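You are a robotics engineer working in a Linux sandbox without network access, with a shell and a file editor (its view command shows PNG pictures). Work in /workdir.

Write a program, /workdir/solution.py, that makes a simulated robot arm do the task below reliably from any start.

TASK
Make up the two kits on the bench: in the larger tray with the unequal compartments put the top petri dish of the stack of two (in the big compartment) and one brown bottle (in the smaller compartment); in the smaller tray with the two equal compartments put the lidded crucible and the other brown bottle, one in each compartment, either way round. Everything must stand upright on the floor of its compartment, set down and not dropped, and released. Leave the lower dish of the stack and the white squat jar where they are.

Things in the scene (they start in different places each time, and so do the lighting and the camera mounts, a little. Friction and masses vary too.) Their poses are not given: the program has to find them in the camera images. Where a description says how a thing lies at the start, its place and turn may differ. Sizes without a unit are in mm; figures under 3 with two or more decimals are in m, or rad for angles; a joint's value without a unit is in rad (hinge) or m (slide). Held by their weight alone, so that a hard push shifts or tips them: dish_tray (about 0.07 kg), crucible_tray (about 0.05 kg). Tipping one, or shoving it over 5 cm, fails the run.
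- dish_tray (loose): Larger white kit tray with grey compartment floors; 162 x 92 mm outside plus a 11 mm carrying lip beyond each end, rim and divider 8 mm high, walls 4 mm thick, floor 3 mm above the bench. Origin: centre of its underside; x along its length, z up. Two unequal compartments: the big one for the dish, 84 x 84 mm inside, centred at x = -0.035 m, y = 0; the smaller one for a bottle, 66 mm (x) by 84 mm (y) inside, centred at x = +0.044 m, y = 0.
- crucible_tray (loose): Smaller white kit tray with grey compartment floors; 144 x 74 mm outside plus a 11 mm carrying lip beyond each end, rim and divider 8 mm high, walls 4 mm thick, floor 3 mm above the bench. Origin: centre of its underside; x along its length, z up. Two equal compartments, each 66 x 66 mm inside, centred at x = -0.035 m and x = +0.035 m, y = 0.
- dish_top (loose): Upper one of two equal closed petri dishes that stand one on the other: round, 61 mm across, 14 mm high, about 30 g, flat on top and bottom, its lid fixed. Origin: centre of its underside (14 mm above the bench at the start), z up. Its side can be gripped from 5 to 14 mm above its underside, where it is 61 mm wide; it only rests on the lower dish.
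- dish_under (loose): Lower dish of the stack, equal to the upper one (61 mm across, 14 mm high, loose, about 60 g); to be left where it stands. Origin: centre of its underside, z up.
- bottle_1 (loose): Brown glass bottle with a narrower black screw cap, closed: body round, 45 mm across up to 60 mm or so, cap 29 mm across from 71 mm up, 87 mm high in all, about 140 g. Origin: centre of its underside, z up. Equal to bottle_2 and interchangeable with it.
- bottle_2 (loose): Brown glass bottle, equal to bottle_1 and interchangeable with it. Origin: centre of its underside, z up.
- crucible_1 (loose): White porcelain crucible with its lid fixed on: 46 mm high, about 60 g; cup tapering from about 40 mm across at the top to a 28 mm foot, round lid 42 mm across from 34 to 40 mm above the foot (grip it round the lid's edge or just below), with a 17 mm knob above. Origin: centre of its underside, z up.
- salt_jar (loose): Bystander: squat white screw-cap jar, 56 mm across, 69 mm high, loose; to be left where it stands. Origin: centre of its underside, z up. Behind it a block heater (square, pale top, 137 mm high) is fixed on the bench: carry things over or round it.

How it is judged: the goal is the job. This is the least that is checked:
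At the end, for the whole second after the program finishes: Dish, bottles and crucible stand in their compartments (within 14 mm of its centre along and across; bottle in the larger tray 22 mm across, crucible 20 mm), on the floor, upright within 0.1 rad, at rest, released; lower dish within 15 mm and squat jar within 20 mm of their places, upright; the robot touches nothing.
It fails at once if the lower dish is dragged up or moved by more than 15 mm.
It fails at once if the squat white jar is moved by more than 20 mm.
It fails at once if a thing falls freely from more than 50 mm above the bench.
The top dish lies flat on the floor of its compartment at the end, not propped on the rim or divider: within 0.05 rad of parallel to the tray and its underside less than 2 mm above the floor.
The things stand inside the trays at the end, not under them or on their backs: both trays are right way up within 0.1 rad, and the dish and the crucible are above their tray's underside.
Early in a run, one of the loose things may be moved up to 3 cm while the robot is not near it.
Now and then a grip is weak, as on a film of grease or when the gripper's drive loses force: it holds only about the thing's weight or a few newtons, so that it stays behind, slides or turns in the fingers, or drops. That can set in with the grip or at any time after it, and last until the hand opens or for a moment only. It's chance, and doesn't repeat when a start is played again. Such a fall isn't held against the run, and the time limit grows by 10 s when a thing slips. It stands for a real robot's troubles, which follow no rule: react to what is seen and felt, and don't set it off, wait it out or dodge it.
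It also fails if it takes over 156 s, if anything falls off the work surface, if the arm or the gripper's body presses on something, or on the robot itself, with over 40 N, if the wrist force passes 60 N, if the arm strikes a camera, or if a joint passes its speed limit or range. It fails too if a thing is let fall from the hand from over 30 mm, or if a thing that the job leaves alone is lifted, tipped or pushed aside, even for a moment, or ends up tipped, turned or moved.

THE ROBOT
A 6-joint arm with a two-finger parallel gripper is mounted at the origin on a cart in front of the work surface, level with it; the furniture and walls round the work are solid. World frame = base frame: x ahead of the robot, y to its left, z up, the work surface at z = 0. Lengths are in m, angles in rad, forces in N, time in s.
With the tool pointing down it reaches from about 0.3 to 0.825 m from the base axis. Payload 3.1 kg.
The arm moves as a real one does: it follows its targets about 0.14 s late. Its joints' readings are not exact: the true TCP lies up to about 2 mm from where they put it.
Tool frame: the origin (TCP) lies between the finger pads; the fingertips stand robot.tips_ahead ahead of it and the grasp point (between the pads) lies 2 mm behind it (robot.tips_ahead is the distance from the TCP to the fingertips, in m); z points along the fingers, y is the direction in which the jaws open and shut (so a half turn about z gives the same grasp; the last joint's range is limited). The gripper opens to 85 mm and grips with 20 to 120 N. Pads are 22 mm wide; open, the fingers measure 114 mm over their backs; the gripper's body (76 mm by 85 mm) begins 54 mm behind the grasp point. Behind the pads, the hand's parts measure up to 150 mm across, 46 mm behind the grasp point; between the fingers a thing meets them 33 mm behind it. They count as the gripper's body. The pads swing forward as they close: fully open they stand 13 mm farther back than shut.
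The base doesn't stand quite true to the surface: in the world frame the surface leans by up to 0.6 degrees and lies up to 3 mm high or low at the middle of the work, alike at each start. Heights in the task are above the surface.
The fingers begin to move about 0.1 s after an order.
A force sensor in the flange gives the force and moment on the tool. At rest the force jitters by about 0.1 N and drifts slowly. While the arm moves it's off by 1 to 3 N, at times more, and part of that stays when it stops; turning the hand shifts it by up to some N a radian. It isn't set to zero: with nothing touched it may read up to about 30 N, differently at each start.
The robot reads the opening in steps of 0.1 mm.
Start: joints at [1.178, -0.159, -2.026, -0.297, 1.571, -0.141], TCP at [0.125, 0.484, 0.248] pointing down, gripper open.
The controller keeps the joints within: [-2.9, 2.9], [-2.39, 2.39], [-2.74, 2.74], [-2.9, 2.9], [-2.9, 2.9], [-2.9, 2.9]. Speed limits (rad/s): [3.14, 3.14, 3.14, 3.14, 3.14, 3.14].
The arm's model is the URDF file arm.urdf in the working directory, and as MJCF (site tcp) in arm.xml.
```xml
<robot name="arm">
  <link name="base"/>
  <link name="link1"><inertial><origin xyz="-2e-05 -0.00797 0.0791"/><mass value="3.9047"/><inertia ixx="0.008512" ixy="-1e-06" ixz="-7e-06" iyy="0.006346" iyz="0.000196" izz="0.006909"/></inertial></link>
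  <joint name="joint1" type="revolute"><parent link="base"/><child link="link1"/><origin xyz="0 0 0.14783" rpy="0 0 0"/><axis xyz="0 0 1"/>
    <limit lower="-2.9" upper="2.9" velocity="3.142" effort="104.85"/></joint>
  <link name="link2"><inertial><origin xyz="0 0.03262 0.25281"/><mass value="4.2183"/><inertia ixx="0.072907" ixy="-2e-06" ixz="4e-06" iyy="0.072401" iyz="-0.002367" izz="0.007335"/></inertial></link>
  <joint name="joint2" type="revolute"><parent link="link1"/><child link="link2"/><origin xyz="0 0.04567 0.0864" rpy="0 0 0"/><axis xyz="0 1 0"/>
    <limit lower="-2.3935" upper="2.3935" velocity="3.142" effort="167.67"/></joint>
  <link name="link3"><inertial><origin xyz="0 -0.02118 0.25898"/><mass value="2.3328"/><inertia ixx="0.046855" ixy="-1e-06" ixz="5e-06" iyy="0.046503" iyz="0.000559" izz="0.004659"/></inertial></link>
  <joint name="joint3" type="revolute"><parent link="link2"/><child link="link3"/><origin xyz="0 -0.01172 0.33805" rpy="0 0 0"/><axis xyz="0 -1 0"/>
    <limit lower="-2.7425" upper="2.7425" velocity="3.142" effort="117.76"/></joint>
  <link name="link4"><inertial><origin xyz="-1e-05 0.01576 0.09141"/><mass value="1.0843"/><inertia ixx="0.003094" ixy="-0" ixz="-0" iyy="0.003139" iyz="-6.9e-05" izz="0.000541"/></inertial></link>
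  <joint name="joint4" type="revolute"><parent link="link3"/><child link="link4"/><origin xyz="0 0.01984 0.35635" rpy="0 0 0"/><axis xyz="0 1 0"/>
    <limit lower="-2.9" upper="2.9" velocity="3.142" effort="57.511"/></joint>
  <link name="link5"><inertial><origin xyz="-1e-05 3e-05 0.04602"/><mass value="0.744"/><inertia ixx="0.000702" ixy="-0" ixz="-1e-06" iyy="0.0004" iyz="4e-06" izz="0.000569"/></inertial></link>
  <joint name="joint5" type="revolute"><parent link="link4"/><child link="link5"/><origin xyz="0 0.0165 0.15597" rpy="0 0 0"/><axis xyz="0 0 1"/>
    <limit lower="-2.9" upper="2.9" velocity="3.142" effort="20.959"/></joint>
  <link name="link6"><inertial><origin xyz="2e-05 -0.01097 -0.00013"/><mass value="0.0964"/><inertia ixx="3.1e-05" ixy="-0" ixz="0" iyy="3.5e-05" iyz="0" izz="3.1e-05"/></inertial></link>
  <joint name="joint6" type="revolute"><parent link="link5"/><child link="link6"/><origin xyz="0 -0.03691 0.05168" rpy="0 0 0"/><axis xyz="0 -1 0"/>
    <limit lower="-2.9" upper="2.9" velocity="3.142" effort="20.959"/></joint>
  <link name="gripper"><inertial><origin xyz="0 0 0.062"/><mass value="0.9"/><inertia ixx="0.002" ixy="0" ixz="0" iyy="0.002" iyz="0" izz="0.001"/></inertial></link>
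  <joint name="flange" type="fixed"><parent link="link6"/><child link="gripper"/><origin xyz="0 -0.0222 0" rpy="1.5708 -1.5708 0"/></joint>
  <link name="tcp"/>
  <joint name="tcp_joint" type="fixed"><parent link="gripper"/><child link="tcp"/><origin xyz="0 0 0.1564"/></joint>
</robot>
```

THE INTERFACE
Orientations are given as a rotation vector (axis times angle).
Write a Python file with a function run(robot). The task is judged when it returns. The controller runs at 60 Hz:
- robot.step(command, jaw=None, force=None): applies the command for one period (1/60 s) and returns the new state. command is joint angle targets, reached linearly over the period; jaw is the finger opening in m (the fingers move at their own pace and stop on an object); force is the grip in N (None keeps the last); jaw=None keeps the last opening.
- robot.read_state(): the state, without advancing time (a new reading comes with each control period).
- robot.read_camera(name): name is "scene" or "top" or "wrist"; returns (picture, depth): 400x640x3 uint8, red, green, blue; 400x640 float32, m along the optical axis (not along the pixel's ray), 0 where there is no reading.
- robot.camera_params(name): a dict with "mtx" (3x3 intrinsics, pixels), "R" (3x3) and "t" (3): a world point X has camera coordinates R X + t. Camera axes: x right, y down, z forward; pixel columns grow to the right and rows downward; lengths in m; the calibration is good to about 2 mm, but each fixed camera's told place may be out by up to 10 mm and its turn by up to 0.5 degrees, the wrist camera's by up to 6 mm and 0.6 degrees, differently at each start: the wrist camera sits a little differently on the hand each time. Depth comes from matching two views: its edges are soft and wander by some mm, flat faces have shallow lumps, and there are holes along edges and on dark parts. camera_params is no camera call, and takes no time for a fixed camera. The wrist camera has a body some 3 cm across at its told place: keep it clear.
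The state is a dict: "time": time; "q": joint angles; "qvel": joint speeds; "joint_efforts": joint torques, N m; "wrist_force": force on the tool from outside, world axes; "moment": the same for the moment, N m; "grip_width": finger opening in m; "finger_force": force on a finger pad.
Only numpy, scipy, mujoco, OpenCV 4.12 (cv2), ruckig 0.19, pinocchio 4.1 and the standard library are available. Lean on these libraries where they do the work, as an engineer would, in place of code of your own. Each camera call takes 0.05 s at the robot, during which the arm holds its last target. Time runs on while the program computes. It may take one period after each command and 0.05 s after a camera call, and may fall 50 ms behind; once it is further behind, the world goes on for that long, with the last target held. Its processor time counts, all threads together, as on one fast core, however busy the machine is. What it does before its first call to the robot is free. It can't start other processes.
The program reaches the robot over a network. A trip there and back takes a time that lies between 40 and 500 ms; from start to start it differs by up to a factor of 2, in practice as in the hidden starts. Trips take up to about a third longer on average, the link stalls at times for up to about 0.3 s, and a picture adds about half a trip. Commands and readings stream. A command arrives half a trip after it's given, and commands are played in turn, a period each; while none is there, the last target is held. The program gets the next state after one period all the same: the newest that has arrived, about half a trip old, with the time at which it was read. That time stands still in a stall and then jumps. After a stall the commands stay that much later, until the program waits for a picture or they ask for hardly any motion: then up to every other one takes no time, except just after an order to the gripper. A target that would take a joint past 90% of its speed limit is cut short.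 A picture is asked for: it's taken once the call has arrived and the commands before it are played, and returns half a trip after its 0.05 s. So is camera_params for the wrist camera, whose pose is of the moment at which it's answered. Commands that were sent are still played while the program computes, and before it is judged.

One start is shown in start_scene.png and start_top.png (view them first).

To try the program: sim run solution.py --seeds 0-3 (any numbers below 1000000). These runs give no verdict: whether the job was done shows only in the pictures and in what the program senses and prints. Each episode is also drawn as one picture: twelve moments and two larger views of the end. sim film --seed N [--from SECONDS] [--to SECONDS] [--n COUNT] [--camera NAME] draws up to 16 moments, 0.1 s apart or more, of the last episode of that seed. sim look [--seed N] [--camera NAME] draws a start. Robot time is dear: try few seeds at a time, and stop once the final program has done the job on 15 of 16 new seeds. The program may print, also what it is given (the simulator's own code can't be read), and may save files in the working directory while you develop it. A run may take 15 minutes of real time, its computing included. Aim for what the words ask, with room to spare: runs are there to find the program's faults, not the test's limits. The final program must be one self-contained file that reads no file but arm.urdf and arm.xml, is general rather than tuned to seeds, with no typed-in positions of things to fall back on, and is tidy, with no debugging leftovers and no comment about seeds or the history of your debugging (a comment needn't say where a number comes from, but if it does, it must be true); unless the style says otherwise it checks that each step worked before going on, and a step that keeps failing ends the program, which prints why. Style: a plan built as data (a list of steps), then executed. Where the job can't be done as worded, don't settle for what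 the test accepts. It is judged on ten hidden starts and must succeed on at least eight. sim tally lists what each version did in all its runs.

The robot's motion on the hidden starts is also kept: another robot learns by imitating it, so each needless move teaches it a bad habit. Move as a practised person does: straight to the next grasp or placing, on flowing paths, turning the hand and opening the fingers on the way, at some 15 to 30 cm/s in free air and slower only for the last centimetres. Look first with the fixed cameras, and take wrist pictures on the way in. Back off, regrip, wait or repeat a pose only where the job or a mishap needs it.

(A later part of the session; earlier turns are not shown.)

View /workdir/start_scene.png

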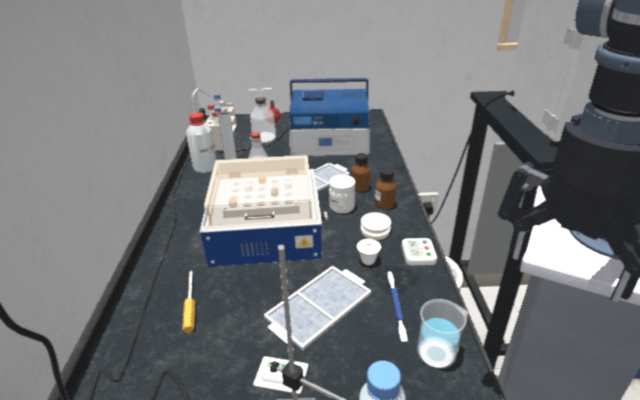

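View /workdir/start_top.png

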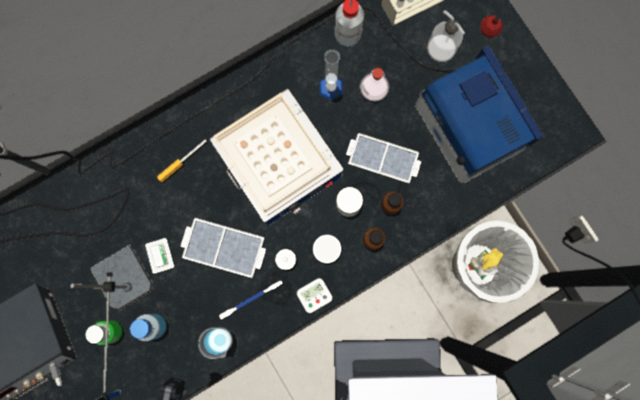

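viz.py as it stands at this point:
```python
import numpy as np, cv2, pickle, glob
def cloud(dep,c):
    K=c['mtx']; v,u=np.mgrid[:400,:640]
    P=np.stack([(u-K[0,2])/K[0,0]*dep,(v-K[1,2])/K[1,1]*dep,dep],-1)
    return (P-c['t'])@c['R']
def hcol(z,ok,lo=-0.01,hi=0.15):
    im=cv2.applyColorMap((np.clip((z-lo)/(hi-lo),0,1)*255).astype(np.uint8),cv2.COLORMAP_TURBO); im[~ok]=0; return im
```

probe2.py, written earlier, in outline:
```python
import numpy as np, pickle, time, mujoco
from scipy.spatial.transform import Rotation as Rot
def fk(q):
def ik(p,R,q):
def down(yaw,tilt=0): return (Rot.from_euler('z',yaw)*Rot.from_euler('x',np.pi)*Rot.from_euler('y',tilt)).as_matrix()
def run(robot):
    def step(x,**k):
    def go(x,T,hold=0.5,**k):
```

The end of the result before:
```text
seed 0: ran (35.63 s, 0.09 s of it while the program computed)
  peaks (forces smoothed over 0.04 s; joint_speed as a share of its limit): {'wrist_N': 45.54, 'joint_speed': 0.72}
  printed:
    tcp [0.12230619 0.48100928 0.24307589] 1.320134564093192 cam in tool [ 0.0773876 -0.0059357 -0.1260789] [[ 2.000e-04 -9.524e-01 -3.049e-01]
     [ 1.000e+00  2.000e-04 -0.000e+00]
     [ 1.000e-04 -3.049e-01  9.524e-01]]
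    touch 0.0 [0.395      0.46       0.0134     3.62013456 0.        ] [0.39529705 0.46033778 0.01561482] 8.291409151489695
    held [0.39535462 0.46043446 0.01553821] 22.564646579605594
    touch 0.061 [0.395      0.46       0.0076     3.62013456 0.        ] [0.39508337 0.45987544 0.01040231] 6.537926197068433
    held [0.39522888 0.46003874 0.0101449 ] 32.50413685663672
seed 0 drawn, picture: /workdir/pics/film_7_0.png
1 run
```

```bash
cd /workdir; python - <<'E'
from viz import *
from probe2 import fk
log,pics=pickle.load(open('data/cal.pkl','rb'))
W=[p for p in pics if p[0]=='wrist']
print(len(W))
cv2.imwrite('pics/m.png',np.vstack([np.hstack([W[j][1][...,::-1] for j in range(i,i+3)]) for i in range(0,12,3)]))
cv2.imwrite('pics/m2.png',np.vstack([np.hstack([hcol(cloud(W[j][2],W[j][3])[...,2],W[j][2]>0,-0.01,0.1) for j in range(i,i+3)]) for i in range(0,12,3)]))
for i in list(range(0,200,8)):
    x,q,s=log[i]; print(i,round(s['time'],3),(x[:3]*1000).round(1),(fk(s['q'])[0]*1000).round(1),((s['q']-q)*1000).round(1),s['wrist_force'].round(1))
F=np.array([l[2]['wrist_force'][2] for l in log]); 
k=np.where(np.diff(F)>1)[0]; print(k)
for i in range(k[0]-6,k[0]+40,2):
    x,q,s=log[i]; print(i,round(s['time'],3),(x[2]*1000).round(2),(fk(s['q'])[0][2]*1000).round(2),s['wrist_force'].round(1))
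for n,im,dep,c,st in W:
    P=cloud(dep,c)[dep>0]; P=P[(abs(P[:,2])<0.012)]
    p,R=fk(st['q'])
    A=np.c_[P[:,0]-p[0],P[:,1]-p[1],np.ones(len(P))]; k=np.ones(len(P),bool)
    for th in (0.005,0.003,0.002,0.002):
        w=np.linalg.lstsq(A[k],P[k,2],rcond=None)[0]; k=abs(A@w-P[:,2])<th
    print(p.round(3),(w*1000).round(1),round(np.std((A@w-P[:,2])[k])*1000,2),st['grip_width'],(R.T@(-c['R'].T@c['t']-p)*1000).round(2))
G=[(round(l[2]['time'],2),l[2]['grip_width']) for l in log]
k=[i for i in range(1,len(G)) if abs(G[i][1]-G[i-1][1])>2e-4]; print([G[i] for i in k[:50]])
E
```

View /workdir/pics/m.png

View /workdir/pics/m2.png

```text
14
0 0.683 [122.3 481.  243.1] [122.3 481.  243.1] [-0.6  6.5 14.2 21.7  1.4 -0.6] [  8.8  16.3 -28. ]
8 0.817 [124.  479.4 242.9] [122.3 481.  243.1] [ 3.8  9.9 17.6 21.8  1.3  3.8] [  8.8  16.3 -28.2]
16 0.95 [132.3 471.6 241.8] [121.8 479.9 242.1] [25.8 21.4 24.4 12.5  1.4 25.8] [  8.6  16.2 -28.4]
24 1.083 [150.1 454.6 239.4] [121.9 478.2 241.7] [73.2 47.8 48.3  5.3  1.4 69. ] [  8.6  17.4 -28. ]
32 1.217 [178.2 428.  235.7] [131.5 469.8 240.9] [127.8  75.8  75.6   2.2   3.2 123.2] [  8.7  17.8 -28.7]
40 1.35 [215.  393.  230.9] [151.4 451.9 238.7] [185.7  89.6  90.1   2.1   2.6 182.6] [  7.6  17.8 -29. ]
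48 1.483 [257.9 352.3 225.3] [180.5 425.1 235.3] [238.   77.4  84.1   7.7   2.5 235.3] [  8.   17.7 -27.9]
56 1.617 [303.2 309.3 219.3] [217.8 390.4 230.5] [270.2  36.7  58.4  22.6   2.5 267.7] [  8.1  17.9 -27.4]
64 1.75 [347.  267.7 213.5] [260.9 350.4 225.1] [271.9 -20.3  21.   41.4   2.5 269.8] [  8.   18.2 -28.8]
72 1.883 [385.7 231.1 208.5] [305.7 308.  219.8] [242.5 -72.4 -16.3  55.    2.4 241.2] [  8.7  16.2 -29.2]
80 2.017 [416.1 202.2 204.5] [348.4 266.8 214.7] [ 191.7 -100.1  -43.1   53.7    2.3  191.7] [  8.8  17.2 -27.3]
88 2.15 [436.5 182.8 201.8] [385.4 226.9 205.9] [125.7 -94.1 -55.7  43.1   2.3 134.3] [  8.2  17.8 -28.6]
96 2.283 [447.  172.8 200.4] [415.  196.8 202.3] [ 70.2 -67.6 -45.   27.   -5.6  79.5] [  9.9  18.  -28.1]
104 2.417 [449.9 170.1 200. ] [434.2 177.9 199.6] [ 26.4 -36.1 -27.6  13.2  -5.7  35.5] [  9.1  16.7 -28.3]
112 2.55 [450. 170. 200.] [445.2 169.4 199.4] [  3.5 -13.1 -11.3   4.1  -5.7   9.9] [  9.1  16.6 -28.2]
120 2.683 [450. 170. 200.] [448.8 168.5 199.5] [-1.2 -4.  -4.   1.1 -3.2  1.8] [  8.6  16.8 -28.5]
128 2.817 [450. 170. 200.] [449.6 169.  199.7] [-1.1 -1.5 -1.8  0.4 -1.7  0.3] [  8.6  16.8 -28.4]
136 2.95 [450. 170. 200.] [449.9 169.2 199.8] [-1.1 -0.6 -0.8  0.2 -1.   0.1] [  8.6  16.9 -28.2]
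144 3.692 [450. 170. 200.] [450.2 169.5 200. ] [-1.1 -0.  -0.   0.  -0.  11.9] [  8.7  16.9 -28.4]
152 3.825 [450. 170. 200.] [450.2 169.5 200. ] [-1.1 -0.  -0.  -0.  -0.  96.1] [  8.5  16.9 -28.3]
160 3.958 [450. 170. 200.] [450.1 169.8 200. ] [ -0.4  -0.    0.   -0.   -0.  259.1] [  7.9  17.1 -28. ]
168 4.092 [450. 170. 200.] [450. 170. 200.] [ -0.   -0.    0.   -0.   -0.  433.7] [  7.1  17.2 -28.2]
176 4.225 [450. 170. 200.] [450. 170. 200.] [  0.    0.   -0.    0.   -0.  549.9] [  5.5  16.1 -27.7]
184 4.358 [450. 170. 200.] [450. 170. 200.] [  0.    0.   -0.   -0.   -0.  567.3] [  1.7  16.  -28.8]
192 4.492 [450. 170. 200.] [450. 170. 200.] [  0.   -0.   -0.   -0.   -0.  479.5] [ -0.7  14.6 -28.3]
[  72  184  396  408  807  816  894 1012 1040 1228 1230 1232 1234 1236
 1238 1240 1241 1242 1243 1583 1586 1588 1590 1591 1593 1594 1596 1597
 1598 1599 1600 1601 1603 1604 1606 1607 1608 1609]
66 1.783 212.19 223.69 [  6.8  17.8 -28. ]
68 1.817 210.88 222.23 [  8.5  17.5 -28.9]
70 1.85 209.64 220.77 [  9.6  17.2 -28.8]
72 1.883 208.46 219.8 [  8.7  16.2 -29.2]
74 1.917 207.34 219.44 [  9.5  17.5 -27.2]
76 1.95 206.3 218.64 [ 10.1  17.4 -28.1]
78 1.983 205.34 217.06 [  9.1  16.8 -27.4]
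80 2.017 204.46 214.68 [  8.8  17.2 -27.3]
82 2.05 203.66 211.68 [ 10.   16.8 -27.8]
84 2.083 202.94 208.85 [  8.4  16.9 -29.1]
86 2.117 202.31 206.99 [  7.7  16.7 -28.1]
88 2.15 201.77 205.91 [  8.2  17.8 -28.6]
90 2.183 201.31 205.01 [ 11.6   8.9 -28.2]
92 2.217 200.93 204.08 [  7.7  16.2 -28.3]
94 2.25 200.62 203.14 [  9.   16.7 -27.5]
96 2.283 200.39 202.26 [  9.9  18.  -28.1]
98 2.317 200.22 201.46 [  8.8  17.3 -27.5]
100 2.35 200.11 200.77 [  9.3  16.2 -28.8]
102 2.383 200.04 200.15 [  8.7  16.5 -28.8]
104 2.417 200.01 199.62 [  9.1  16.7 -28.3]
106 2.45 200.0 199.26 [  8.9  17.  -28.6]
108 2.483 200.0 199.15 [  8.8  16.1 -29. ]
110 2.517 200.0 199.24 [  8.9  16.4 -28.3]
[0.122 0.481 0.243] [-6.   0.8  0.6] 0.78 0.085436 [  77.39   -5.95 -126.06]
[0.45  0.169 0.2  ] [-5.7 -4.8  0.2] 0.78 0.085436 [  77.42   -5.92 -126.1 ]
[0.45 0.17 0.2 ] [  2.2 -13.9   0.1] 0.76 0.085436 [  77.4    -5.95 -126.06]
[0.45 0.17 0.2 ] [  4.3 -13.9   0.1] 0.75 0.050032 [  77.4    -5.94 -126.06]
[0.45 0.17 0.2 ] [  1.9 -11.   -2.1] 0.76 0.085012 [  77.36   -5.99 -126.06]
[0.45  0.171 0.2  ] [  0.6 -15.2   1.2] 0.76 0.085012 [  77.11   -6.28 -125.87]
[0.45  0.099 0.13 ] [  1.  -14.3   0.4] 0.7 0.085012 [  77.59   -5.63 -126.08]
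[0.62 0.06 0.15] [  0.2 -16.    0.5] 0.73 0.085012 [  77.37   -5.99 -126.07]
[0.5  0.45 0.19] [  2.1 -11.7   0.2] 0.75 0.085012 [  77.38   -5.94 -126.07]
[0.37 0.36 0.15] [  3.1 -11.2   0.4] 0.72 0.085012 [  77.46   -5.97 -126.05]
[0.395 0.46  0.03 ] [ 8.2 -9.6  0.8] 0.64 0.0 [  77.36   -5.93 -126.04]
[0.395 0.46  0.016] [ 8.4 -9.5  0.9] 0.63 0.0 [  77.39   -5.94 -126.07]
[0.395 0.46  0.03 ] [ 8.2 -9.7  0.9] 0.64 0.060950000000000004 [  77.33   -6.1  -126.06]
[0.395 0.46  0.01 ] [ 8.3 -9.5  0.9] 0.62 0.061056 [  77.4    -5.94 -126.07]
[(5.88, 0.084906), (5.89, 0.082998), (5.91, 0.080878), (5.92, 0.078758), (5.94, 0.076532), (5.96, 0.074306), (5.97, 0.07208), (5.99, 0.069748), (6.01, 0.067416), (6.03, 0.065084), (6.04, 0.06264600000000001), (6.06, 0.060314), (6.08, 0.05777), (6.09, 0.055332), (6.11, 0.052894000000000004), (6.12, 0.05088), (6.14, 0.050244000000000004), (7.94, 0.050562), (7.96, 0.05247), (7.97, 0.054696), (7.99, 0.057028), (8.01, 0.059466), (8.03, 0.061904), (8.04, 0.064236), (8.06, 0.066674), (8.07, 0.069006), (8.09, 0.071232), (8.11, 0.073564), (8.12, 0.07579), (8.14, 0.078016), (8.16, 0.080136), (8.18, 0.082362), (8.19, 0.08405800000000001), (8.21, 0.084694), (8.22, 0.084906), (20.54, 0.084482), (20.56, 0.082574), (20.57, 0.08056), (20.59, 0.078334), (20.61, 0.076108), (20.62, 0.073882), (20.64, 0.071656), (20.66, 0.069324), (20.68, 0.066992), (20.69, 0.06466), (20.71, 0.062222), (20.73, 0.059784000000000004), (20.74, 0.057346), (20.76, 0.054908), (20.77, 0.052364)]
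```

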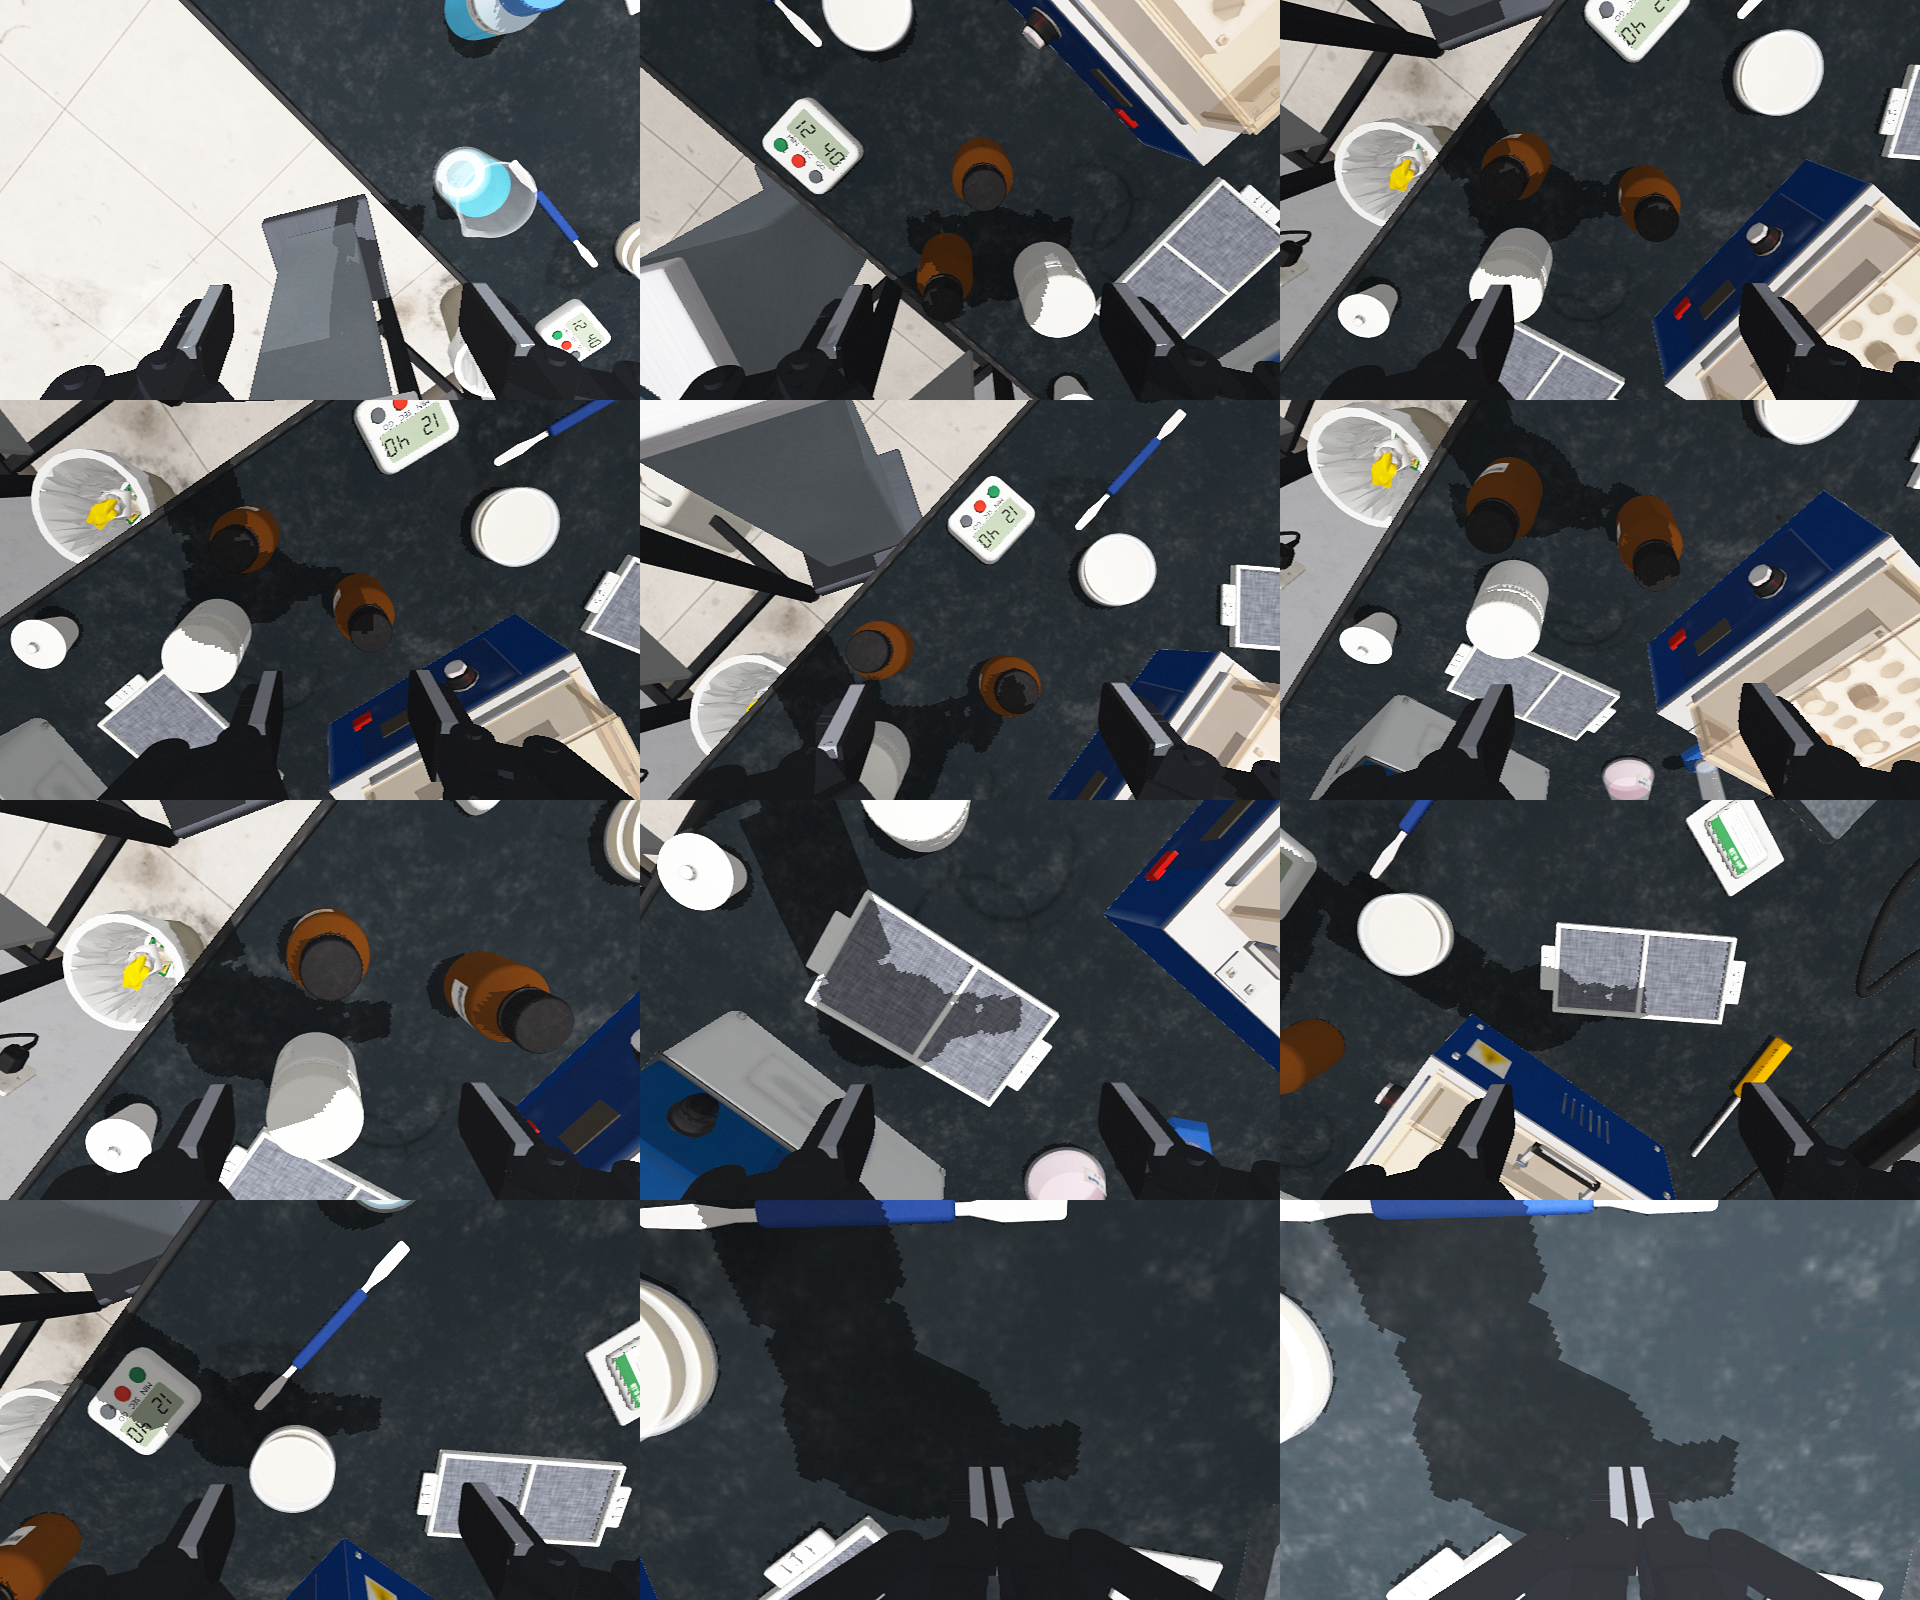

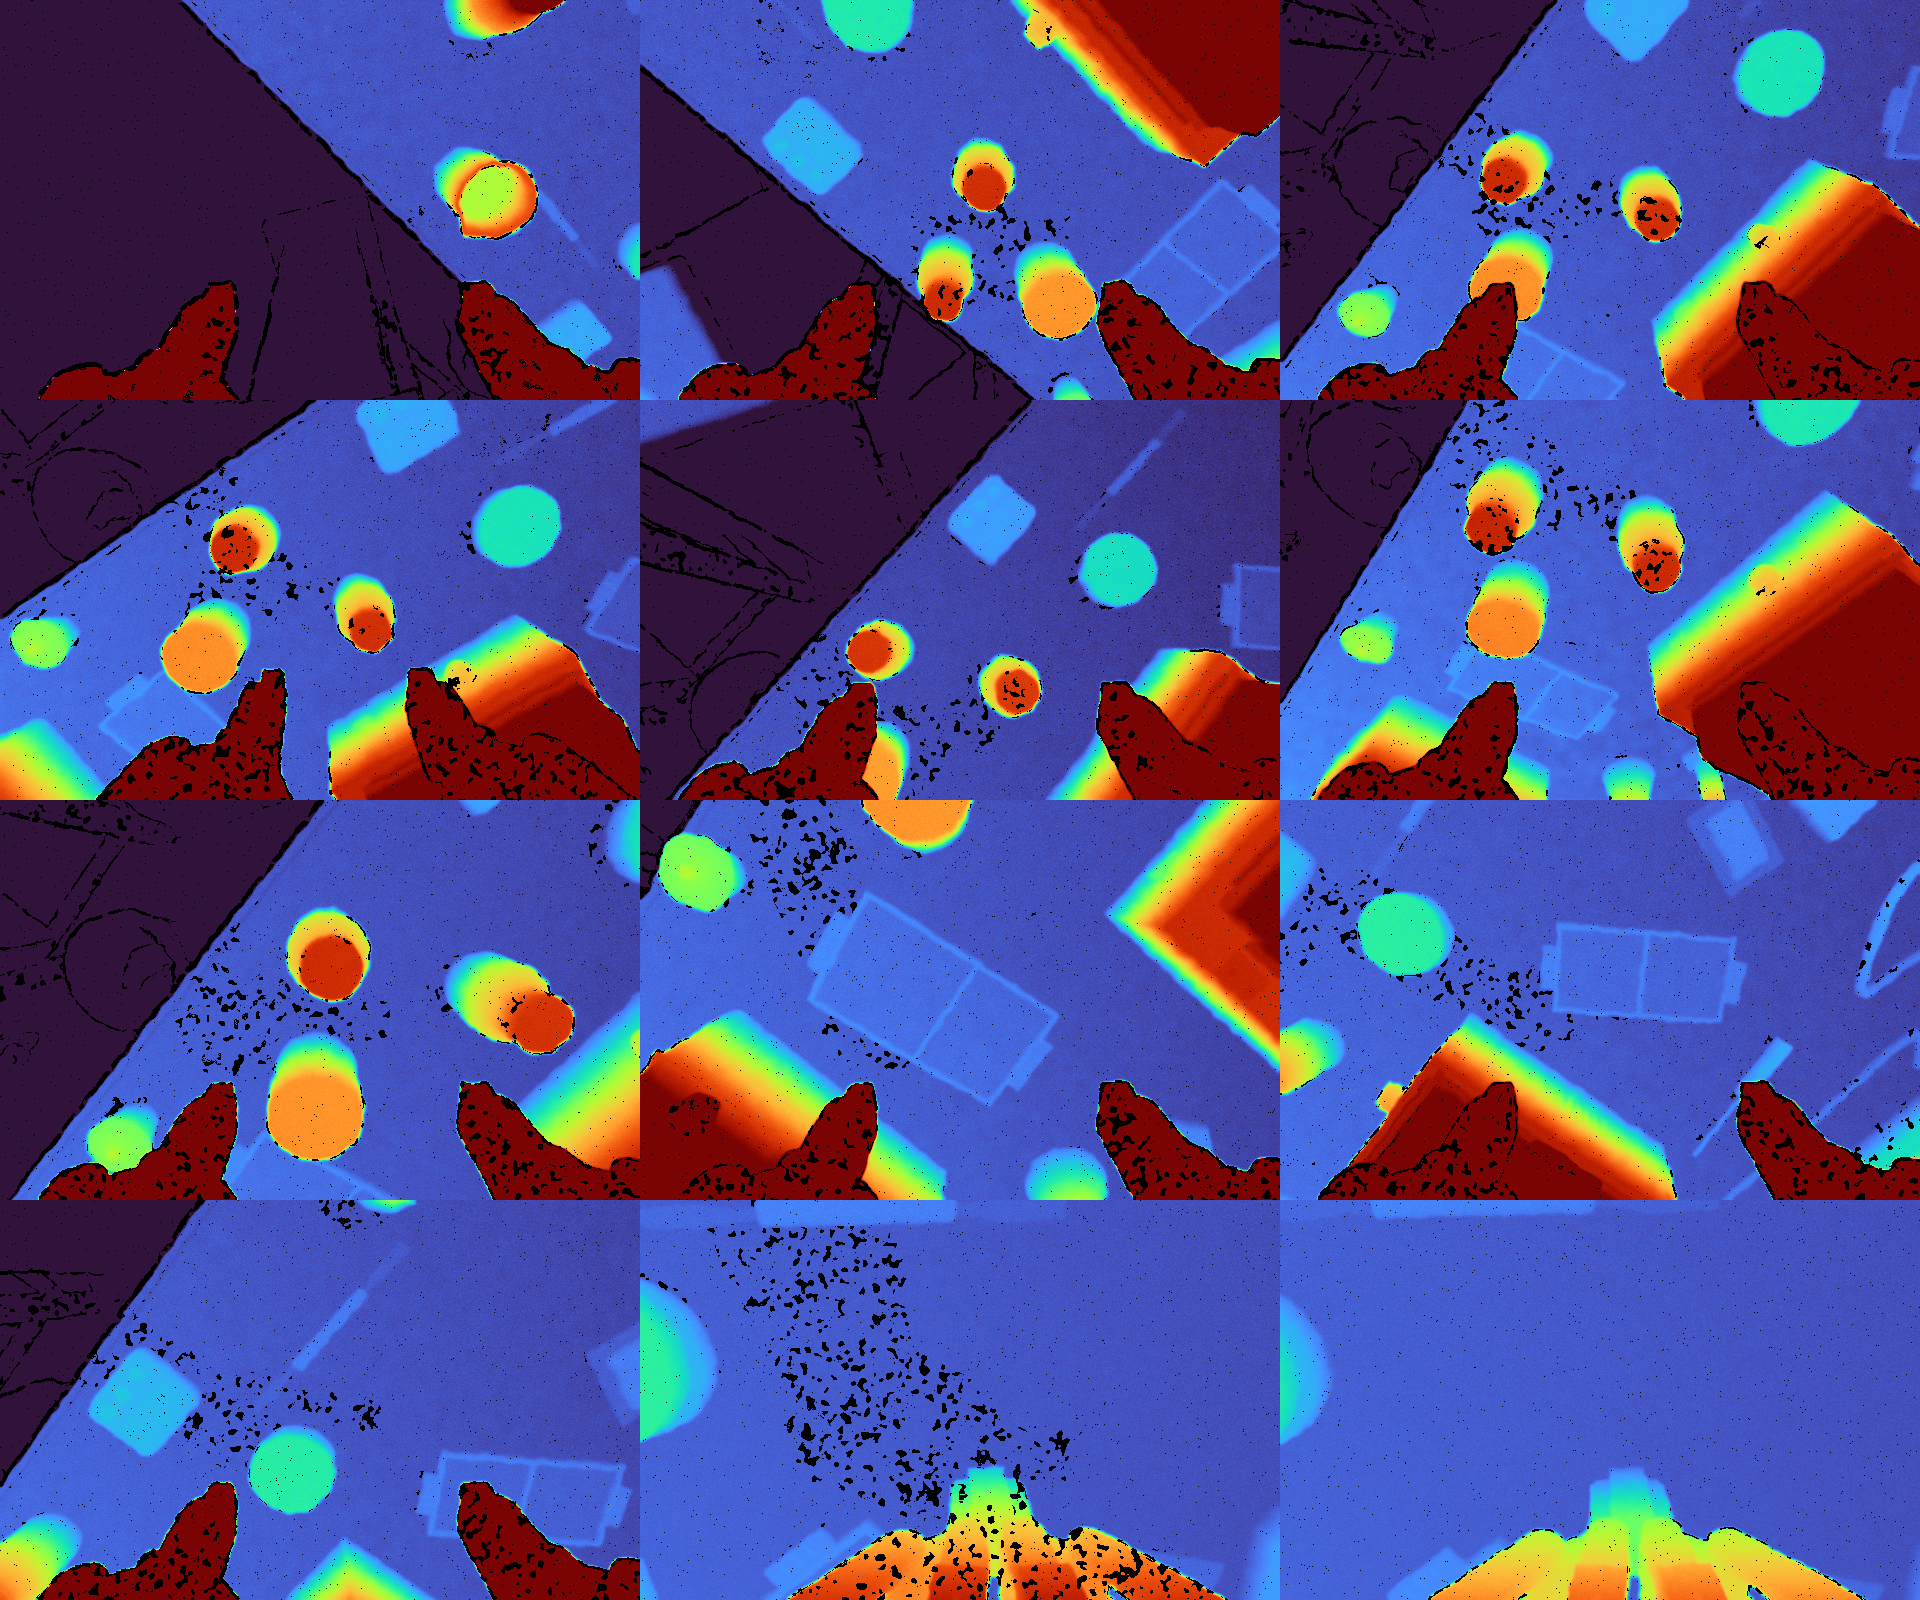

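```bash
cd /workdir; python - <<'E'
from viz import *
from probe2 import fk
log,pics=pickle.load(open('data/cal.pkl','rb'))
for i in list(range(1222,1300,3))+list(range(1578,1640,3)):
    x,q,s=log[i]; print(i,round(s['time'],3),(x[2]*1000).round(2),(fk(s['q'])[0][2]*1000).round(2),s['wrist_force'].round(1))
rows=[]
for f in sorted(glob.glob('data/p*.pkl')):
    d=pickle.load(open(f,'rb')); im,dep,c=d['wrist']; p,R=fk(d['s']['q'])
    T=(cloud(dep,c)-p)@R
    r=[]
    for sl in (np.s_[265:365,150:260],np.s_[265:365,435:545]):
        for a in (im[...,::-1],hcol(T[...,0],dep>0,-0.01,0.03),hcol(T[...,2],dep>0,-0.05,0.02)):
            r.append(cv2.resize(a[sl],None,fx=3,fy=3,interpolation=0))
    rows.append(np.hstack(r))
cv2.imwrite('pics/m.png',np.vstack(rows))
E
```

View /workdir/pics/m.png

```text
1222 24.958 14.5 16.29 [ -3.9   0.  -27.9]
1225 25.008 14.2 15.99 [ -3.6  -0.4 -27.7]
1228 25.058 13.9 15.69 [ -3.4  -0.4 -27.6]
1231 25.108 13.6 15.63 [ -6.6  -3.4 -22. ]
1234 25.158 13.4 15.63 [ -8.2  -5.2 -20.8]
1237 25.208 13.4 15.6 [-11.9  -8.1 -15.4]
1240 25.258 13.4 15.59 [-14.6 -10.8 -12.5]
1243 25.308 13.4 15.55 [-17.1 -13.2  -8.6]
1246 25.358 13.4 15.56 [-19.3 -15.1  -6.3]
1249 25.408 13.4 15.54 [-20.1 -15.6  -5.5]
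1252 25.458 13.4 15.54 [-20.8 -16.2  -5.1]
1255 25.508 13.4 15.53 [-20.5 -16.4  -4.8]
1258 25.558 13.4 15.54 [-20.7 -16.3  -5.1]
1261 25.608 13.4 15.54 [-20.5 -16.4  -4.9]
1264 26.025 13.4 15.53 [-20.8 -16.3  -4.8]
1267 26.075 13.43 15.54 [-20.5 -16.5  -4.9]
1270 26.125 13.53 15.53 [-20.6 -16.5  -4.9]
1273 26.175 13.76 15.54 [-20.6 -16.4  -5. ]
1276 26.225 14.13 15.54 [-20.6 -16.4  -4.8]
1279 26.275 14.67 15.83 [ -5.8   4.6 -22. ]
1282 26.325 15.37 15.95 [ -6.8   5.6 -22.2]
1285 26.375 16.23 15.84 [ -5.8   4.3 -22.8]
1288 26.425 17.23 15.52 [ -4.9   1.6 -25.3]
1291 26.475 18.35 15.0 [ -3.6  -1.1 -28.3]
1294 26.525 19.57 15.11 [ -3.4  -0.2 -27.9]
1297 26.575 20.84 14.85 [ -3.3  -0.4 -27.3]
1578 31.625 8.7 11.04 [ -3.6  -0.2 -27.4]
1581 31.675 8.4 10.72 [ -3.2  -0.3 -27.7]
1584 31.725 8.1 10.44 [ -4.1  -0.9 -25.3]
1587 31.775 7.8 10.43 [ -4.9  -1.  -23.4]
1590 31.825 7.6 10.39 [ -6.9  -2.8 -21.2]
1593 31.875 7.6 10.3 [ -9.1  -4.2 -18.2]
1596 31.925 7.6 10.28 [-12.5  -6.3 -14.8]
1599 31.975 7.6 10.25 [-14.8  -9.  -11.1]
1602 32.025 7.6 10.22 [-17.6 -11.5  -7.3]
1605 32.075 7.6 10.2 [-20.4 -14.1  -3.6]
1608 32.125 7.6 10.18 [-23.1 -16.7  -0. ]
1611 32.175 7.6 10.16 [-25.7 -19.2   2.9]
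1614 32.225 7.6 10.16 [-27.  -20.1   4.3]
1617 32.275 7.6 10.16 [-27.5 -20.7   4.5]
1620 32.692 7.6 10.15 [-28.  -21.1   4.8]
1623 32.742 7.85 10.14 [-27.6 -20.7   4.8]
1626 32.792 8.82 10.15 [-27.9 -21.    5. ]
1629 32.842 10.88 10.15 [-27.6 -20.8   4.7]
1632 32.892 14.21 10.16 [-27.8 -21.    5. ]
1635 32.942 18.86 10.15 [-27.8 -20.8   4.8]
1638 32.992 24.77 10.14 [-27.6 -21.    4.7]
```

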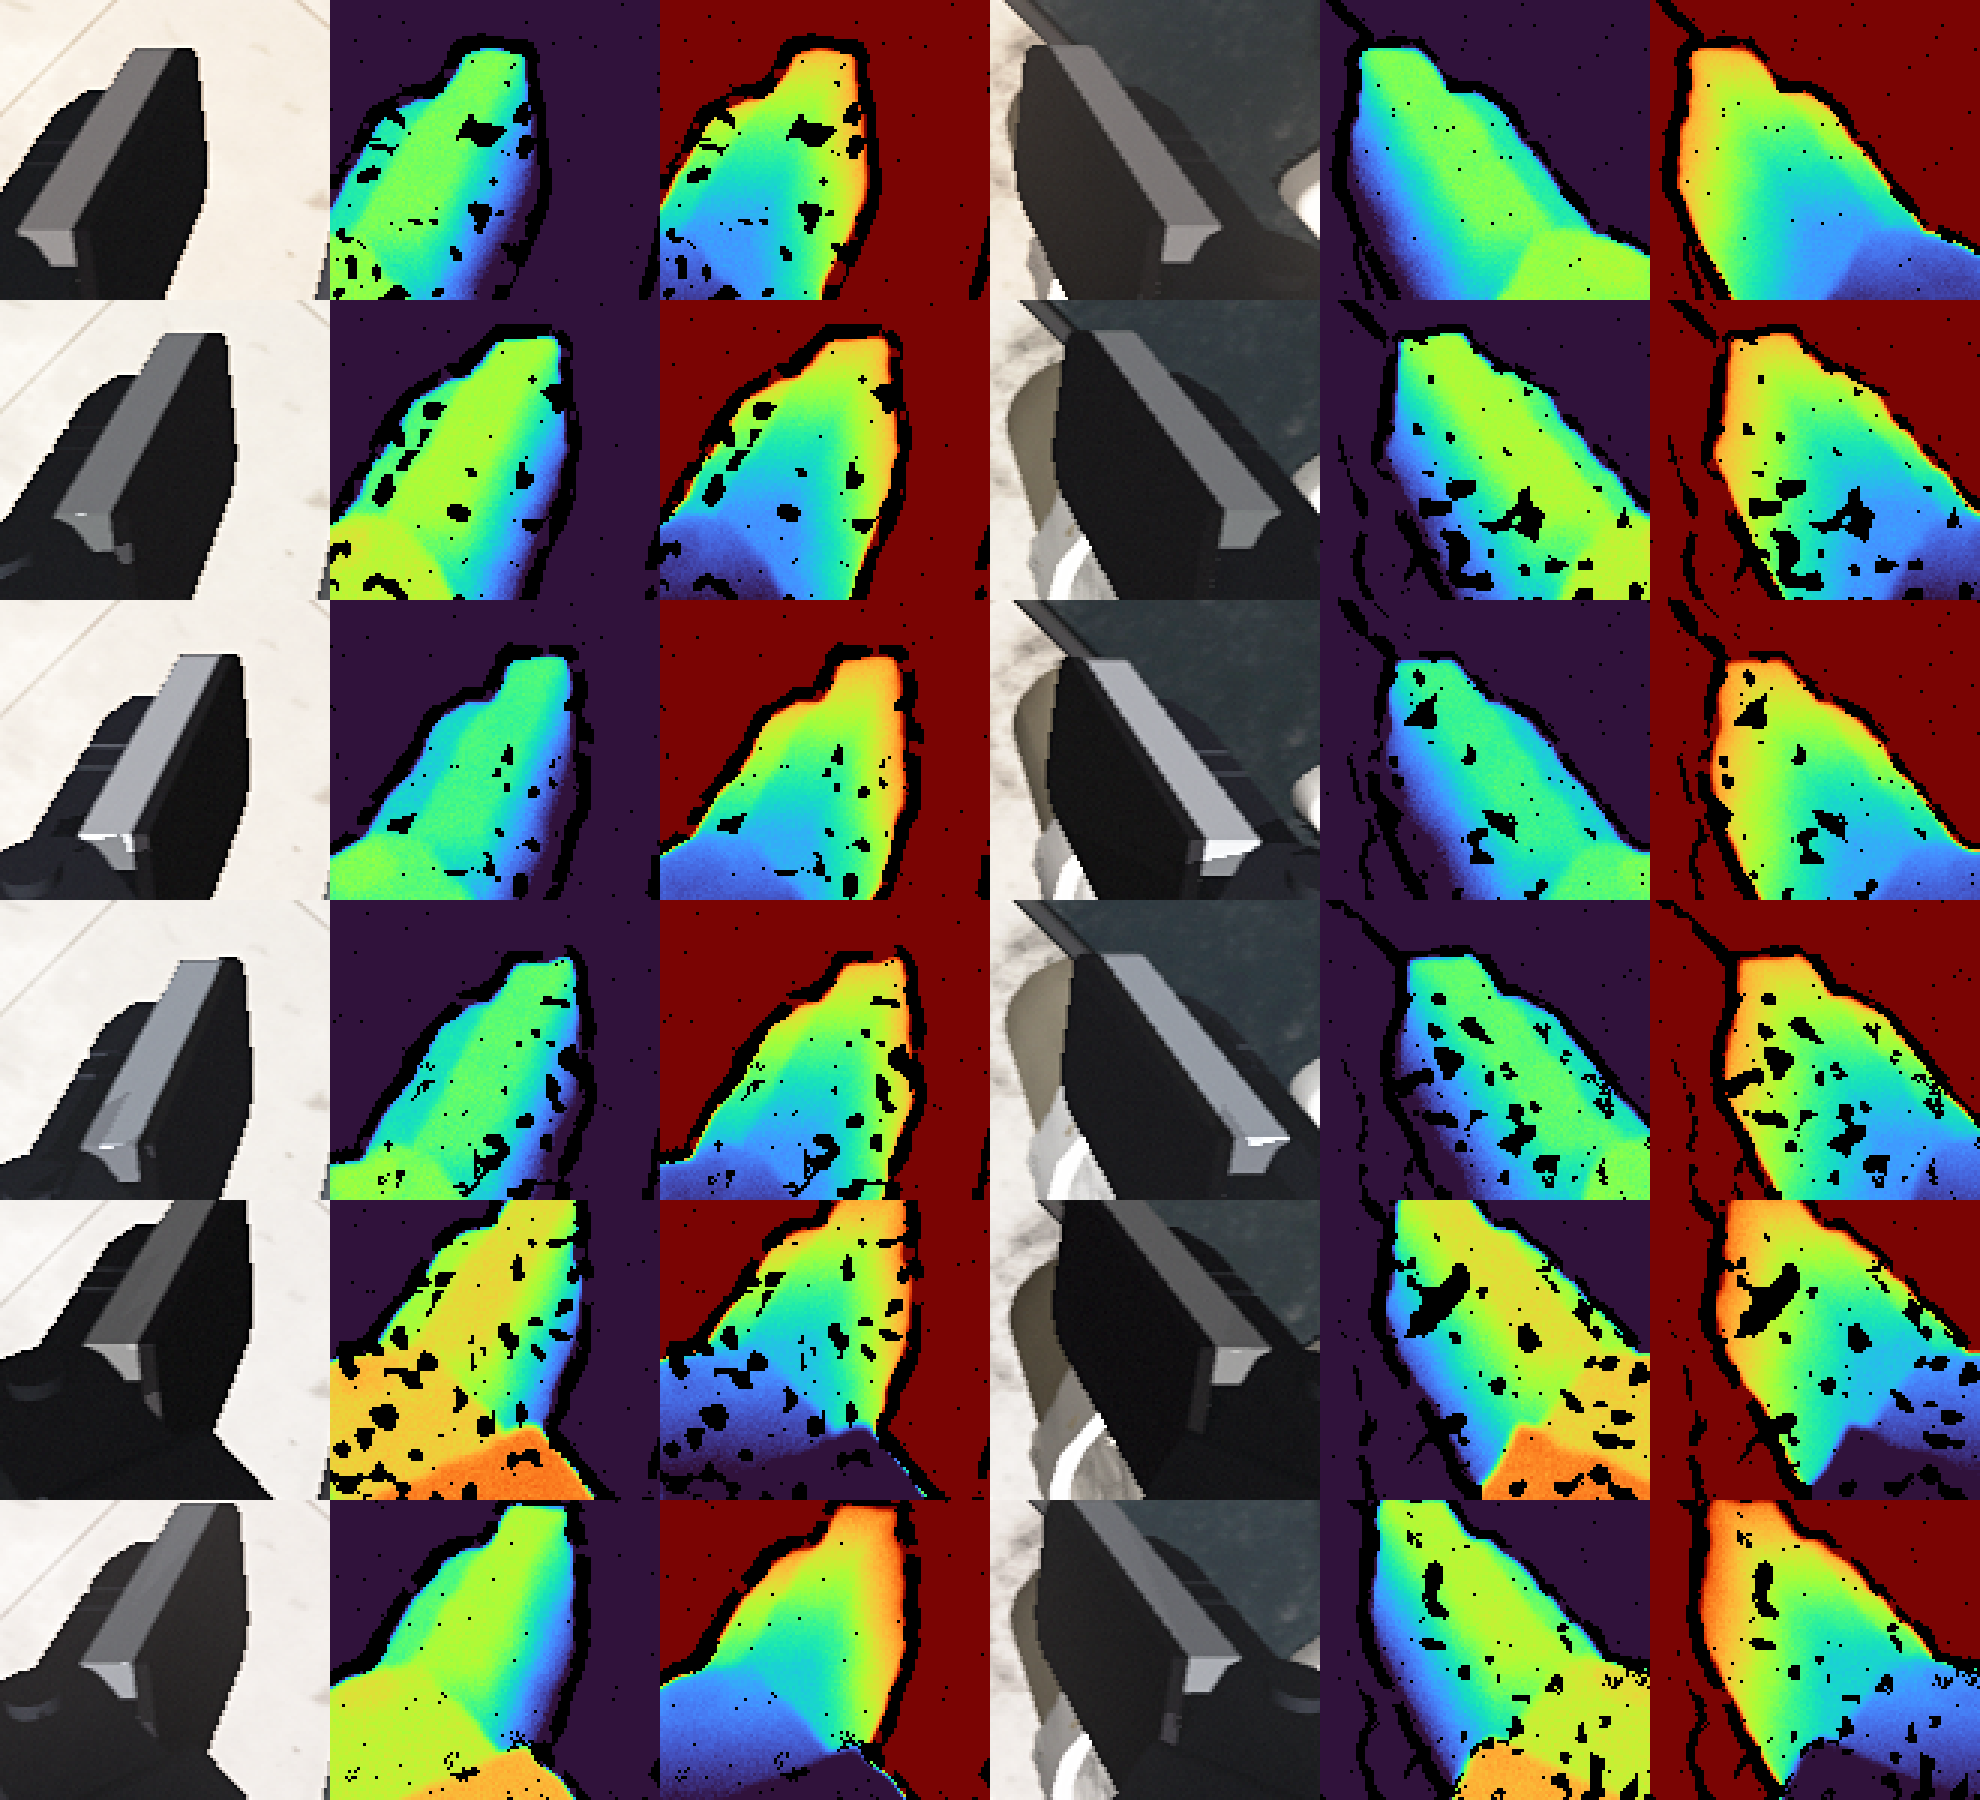

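```bash
cd /workdir; cat > t1.py <<'E'
from viz import *
from probe2 import fk
def fing(im,dep,c,q,w):
    p,R=fk(q); T=(cloud(dep,c)-p)@R; out=[]
    for sg in (1,-1):
        P=T[(dep>0)&(abs(T[...,0])<0.025)&(abs(sg*T[...,1]-w/2-0.003)<0.014)&(T[...,2]>-0.02)&(T[...,2]<0.0)]
        x=np.percentile(P[:,0],85); x=np.median(P[abs(P[:,0]-x)<0.001,0])
        y=np.median(P[(P[:,0]<x-0.005)&(P[:,0]>x-0.016)&(sg*P[:,1]<np.percentile(sg*P[:,1],10)+0.003),1])
        zs=np.arange(-0.012,0.024,0.0001)
        L=np.stack(np.broadcast_arrays(x,y+sg*np.array([0.0035,0.0045,0.0055])[:,None],zs),-1)
        U=((L@R.T+p)@c['R'].T+c['t']); uv=U@c['mtx'].T; uv=(uv[...,:2]/uv[...,2:]).astype(np.float32)
        col=cv2.remap(im.astype(np.float32),uv[...,0],uv[...,1],1).mean(0)
        dd=cv2.remap(dep,uv[...,0],uv[...,1],0); on=(abs(dd-U[...,2])<0.003).mean(0)>0.5
        zd=zs[np.where(on)[0][-1]]
        g=np.linalg.norm(col[8:]-col[:-8],axis=1); zz=zs[4:-4]; g[abs(zz-zd-0.001)>0.004]=0
        k=g>0.6*g.max()
        out.append([x,y,zd,np.average(zz[k],weights=g[k]),g.max()/1000])
    return (np.array(out)*1000).round(1).tolist()
for f in sorted(glob.glob('data/p*.pkl')):
    d=pickle.load(open(f,'rb')); print(fing(*d['wrist'],d['s']['q'],0.0854))
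log,pics=pickle.load(open('data/cal.pkl','rb'))
print()
W=[p for p in pics if p[0]=='wrist']
for n,im,dep,c,st in W:
    if st['grip_width']>0.01: print(round(st['grip_width'],3),fing(im,dep,c,st['q'],st['grip_width']))
# radial profiles
def prof(i,c0,H):
    n,im,dep,c,st=W[i]; P=cloud(dep,c)[dep>0]
    b=P[(np.linalg.norm(P[:,:2]-c0,axis=1)<0.08)&(abs(P[:,2])<0.005),2]; P=P-[0,0,np.median(b)]
    c0=np.array(c0)
    for _ in range(4): c0=P[(np.linalg.norm(P[:,:2]-c0,axis=1)<0.04)&(abs(P[:,2]-H)<0.005),:2].mean(0)
    r=np.linalg.norm(P[:,:2]-c0,axis=1); print(c0.round(4),[(k,round(np.median(P[(abs(r-k/1000)<0.001),2])*1000,1)) for k in range(1,34,2)])
prof(6,(0.41,0.1),0.087);prof(7,(0.49,-0.07),0.04);prof(9,(0.41,0.31),0.028);prof(6,(0.5,0.06),0.069)
E
python t1.py | sed 's/np.float64//g'
```

```text
[[8.1, 39.4, -3.4, -1.6, 87.8], [8.0, -45.7, -3.6, -2.1, 267.1]]
[[10.4, 44.0, -3.6, -2.2, 74.8], [10.2, -41.5, -4.7, -2.5, 253.7]]
[[5.4, 44.1, -1.2, -0.4, 137.1], [5.8, -41.3, -1.2, 0.4, 214.3]]
[[7.0, 45.7, -3.2, -1.8, 107.3], [6.9, -39.7, -4.4, -2.9, 212.2]]
[[13.7, 45.1, 0.7, 2.3, 28.9], [14.0, -40.4, 0.8, 3.3, 407.8]]
[[11.1, 43.9, 3.3, 4.4, 39.7], [10.8, -42.0, 2.4, 4.1, 262.9]]

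0.085 [[7.1, 45.6, -3.4, -2.0, 108.0], [6.8, -39.8, -4.3, -2.8, 220.5]]
0.085 [[7.1, 45.6, -2.5, -1.8, 139.7], [6.9, -39.8, -4.4, -3.0, 204.8]]
0.085 [[6.9, 45.7, -3.0, -1.6, 119.6], [6.9, -39.7, -4.4, -2.8, 194.8]]
0.05 [[7.0, 27.8, 7.4, 8.2, 95.2], [6.9, -22.3, 5.0, 7.5, 104.1]]
0.085 [[7.1, 45.4, -4.0, -1.8, 131.6], [6.9, -39.7, -3.7, -2.6, 115.4]]
0.085 [[6.5, 44.9, -2.7, -1.1, 132.9], [6.6, -40.2, -2.7, -2.0, 100.6]]
0.085 [[7.1, 45.8, -3.6, -1.2, 66.5], [7.0, -39.2, -3.7, -2.3, 94.1]]
0.085 [[6.9, 45.3, -3.0, -1.3, 67.5], [6.7, -39.7, -3.5, -2.1, 81.7]]
0.085 [[7.0, 45.3, -3.2, -1.4, 134.8], [6.9, -39.6, -3.5, -2.0, 97.4]]
0.085 [[7.0, 45.4, -3.8, -1.1, 53.1], [6.9, -39.7, -3.0, -2.2, 79.9]]
0.061 [[7.1, 33.5, 3.1, 5.6, 152.9], [6.9, -27.7, 5.0, 5.1, 182.1]]
0.061 [[7.1, 33.5, 12.7, 11.9, 4.2], [6.9, -27.5, 11.3, 11.8, 3.5]]
[0.4122 0.1092] [(1, (87.1)), (3, (87.2)), (5, (87.2)), (7, (87.2)), (9, (87.2)), (11, (87.2)), (13, (85.4)), (15, (63.3)), (17, (59.6)), (19, (55.9)), (21, (43.9)), (23, (1.8)), (25, (0.2)), (27, (0.1)), (29, (0.0)), (31, (0.1)), (33, (0.0))]
[ 0.4934 -0.0664] [(1, (45.1)), (3, (42.3)), (5, (39.9)), (7, (39.1)), (9, (38.6)), (11, (37.7)), (13, (37.2)), (15, (36.6)), (17, (36.3)), (19, (35.7)), (21, (0.8)), (23, (0.2)), (25, (0.2)), (27, (0.1)), (29, (0.1)), (31, (0.0)), (33, (-0.1))]
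[0.4127 0.3153] [(1, (28.9)), (3, (28.9)), (5, (28.7)), (7, (28.7)), (9, (28.6)), (11, (28.7)), (13, (28.6)), (15, (28.6)), (17, (28.5)), (19, (28.5)), (21, (28.5)), (23, (28.5)), (25, (28.5)), (27, (26.2)), (29, (20.4)), (31, (1.3)), (33, (0.2))]
[0.4926 0.0738] [(1, (69.2)), (3, (69.2)), (5, (69.1)), (7, (69.1)), (9, (69.1)), (11, (69.0)), (13, (69.0)), (15, (69.0)), (17, (69.0)), (19, (69.0)), (21, (69.0)), (23, (64.9)), (25, (50.4)), (27, (32.2)), (29, (0.3)), (31, (-0.0)), (33, (-0.2))]
```

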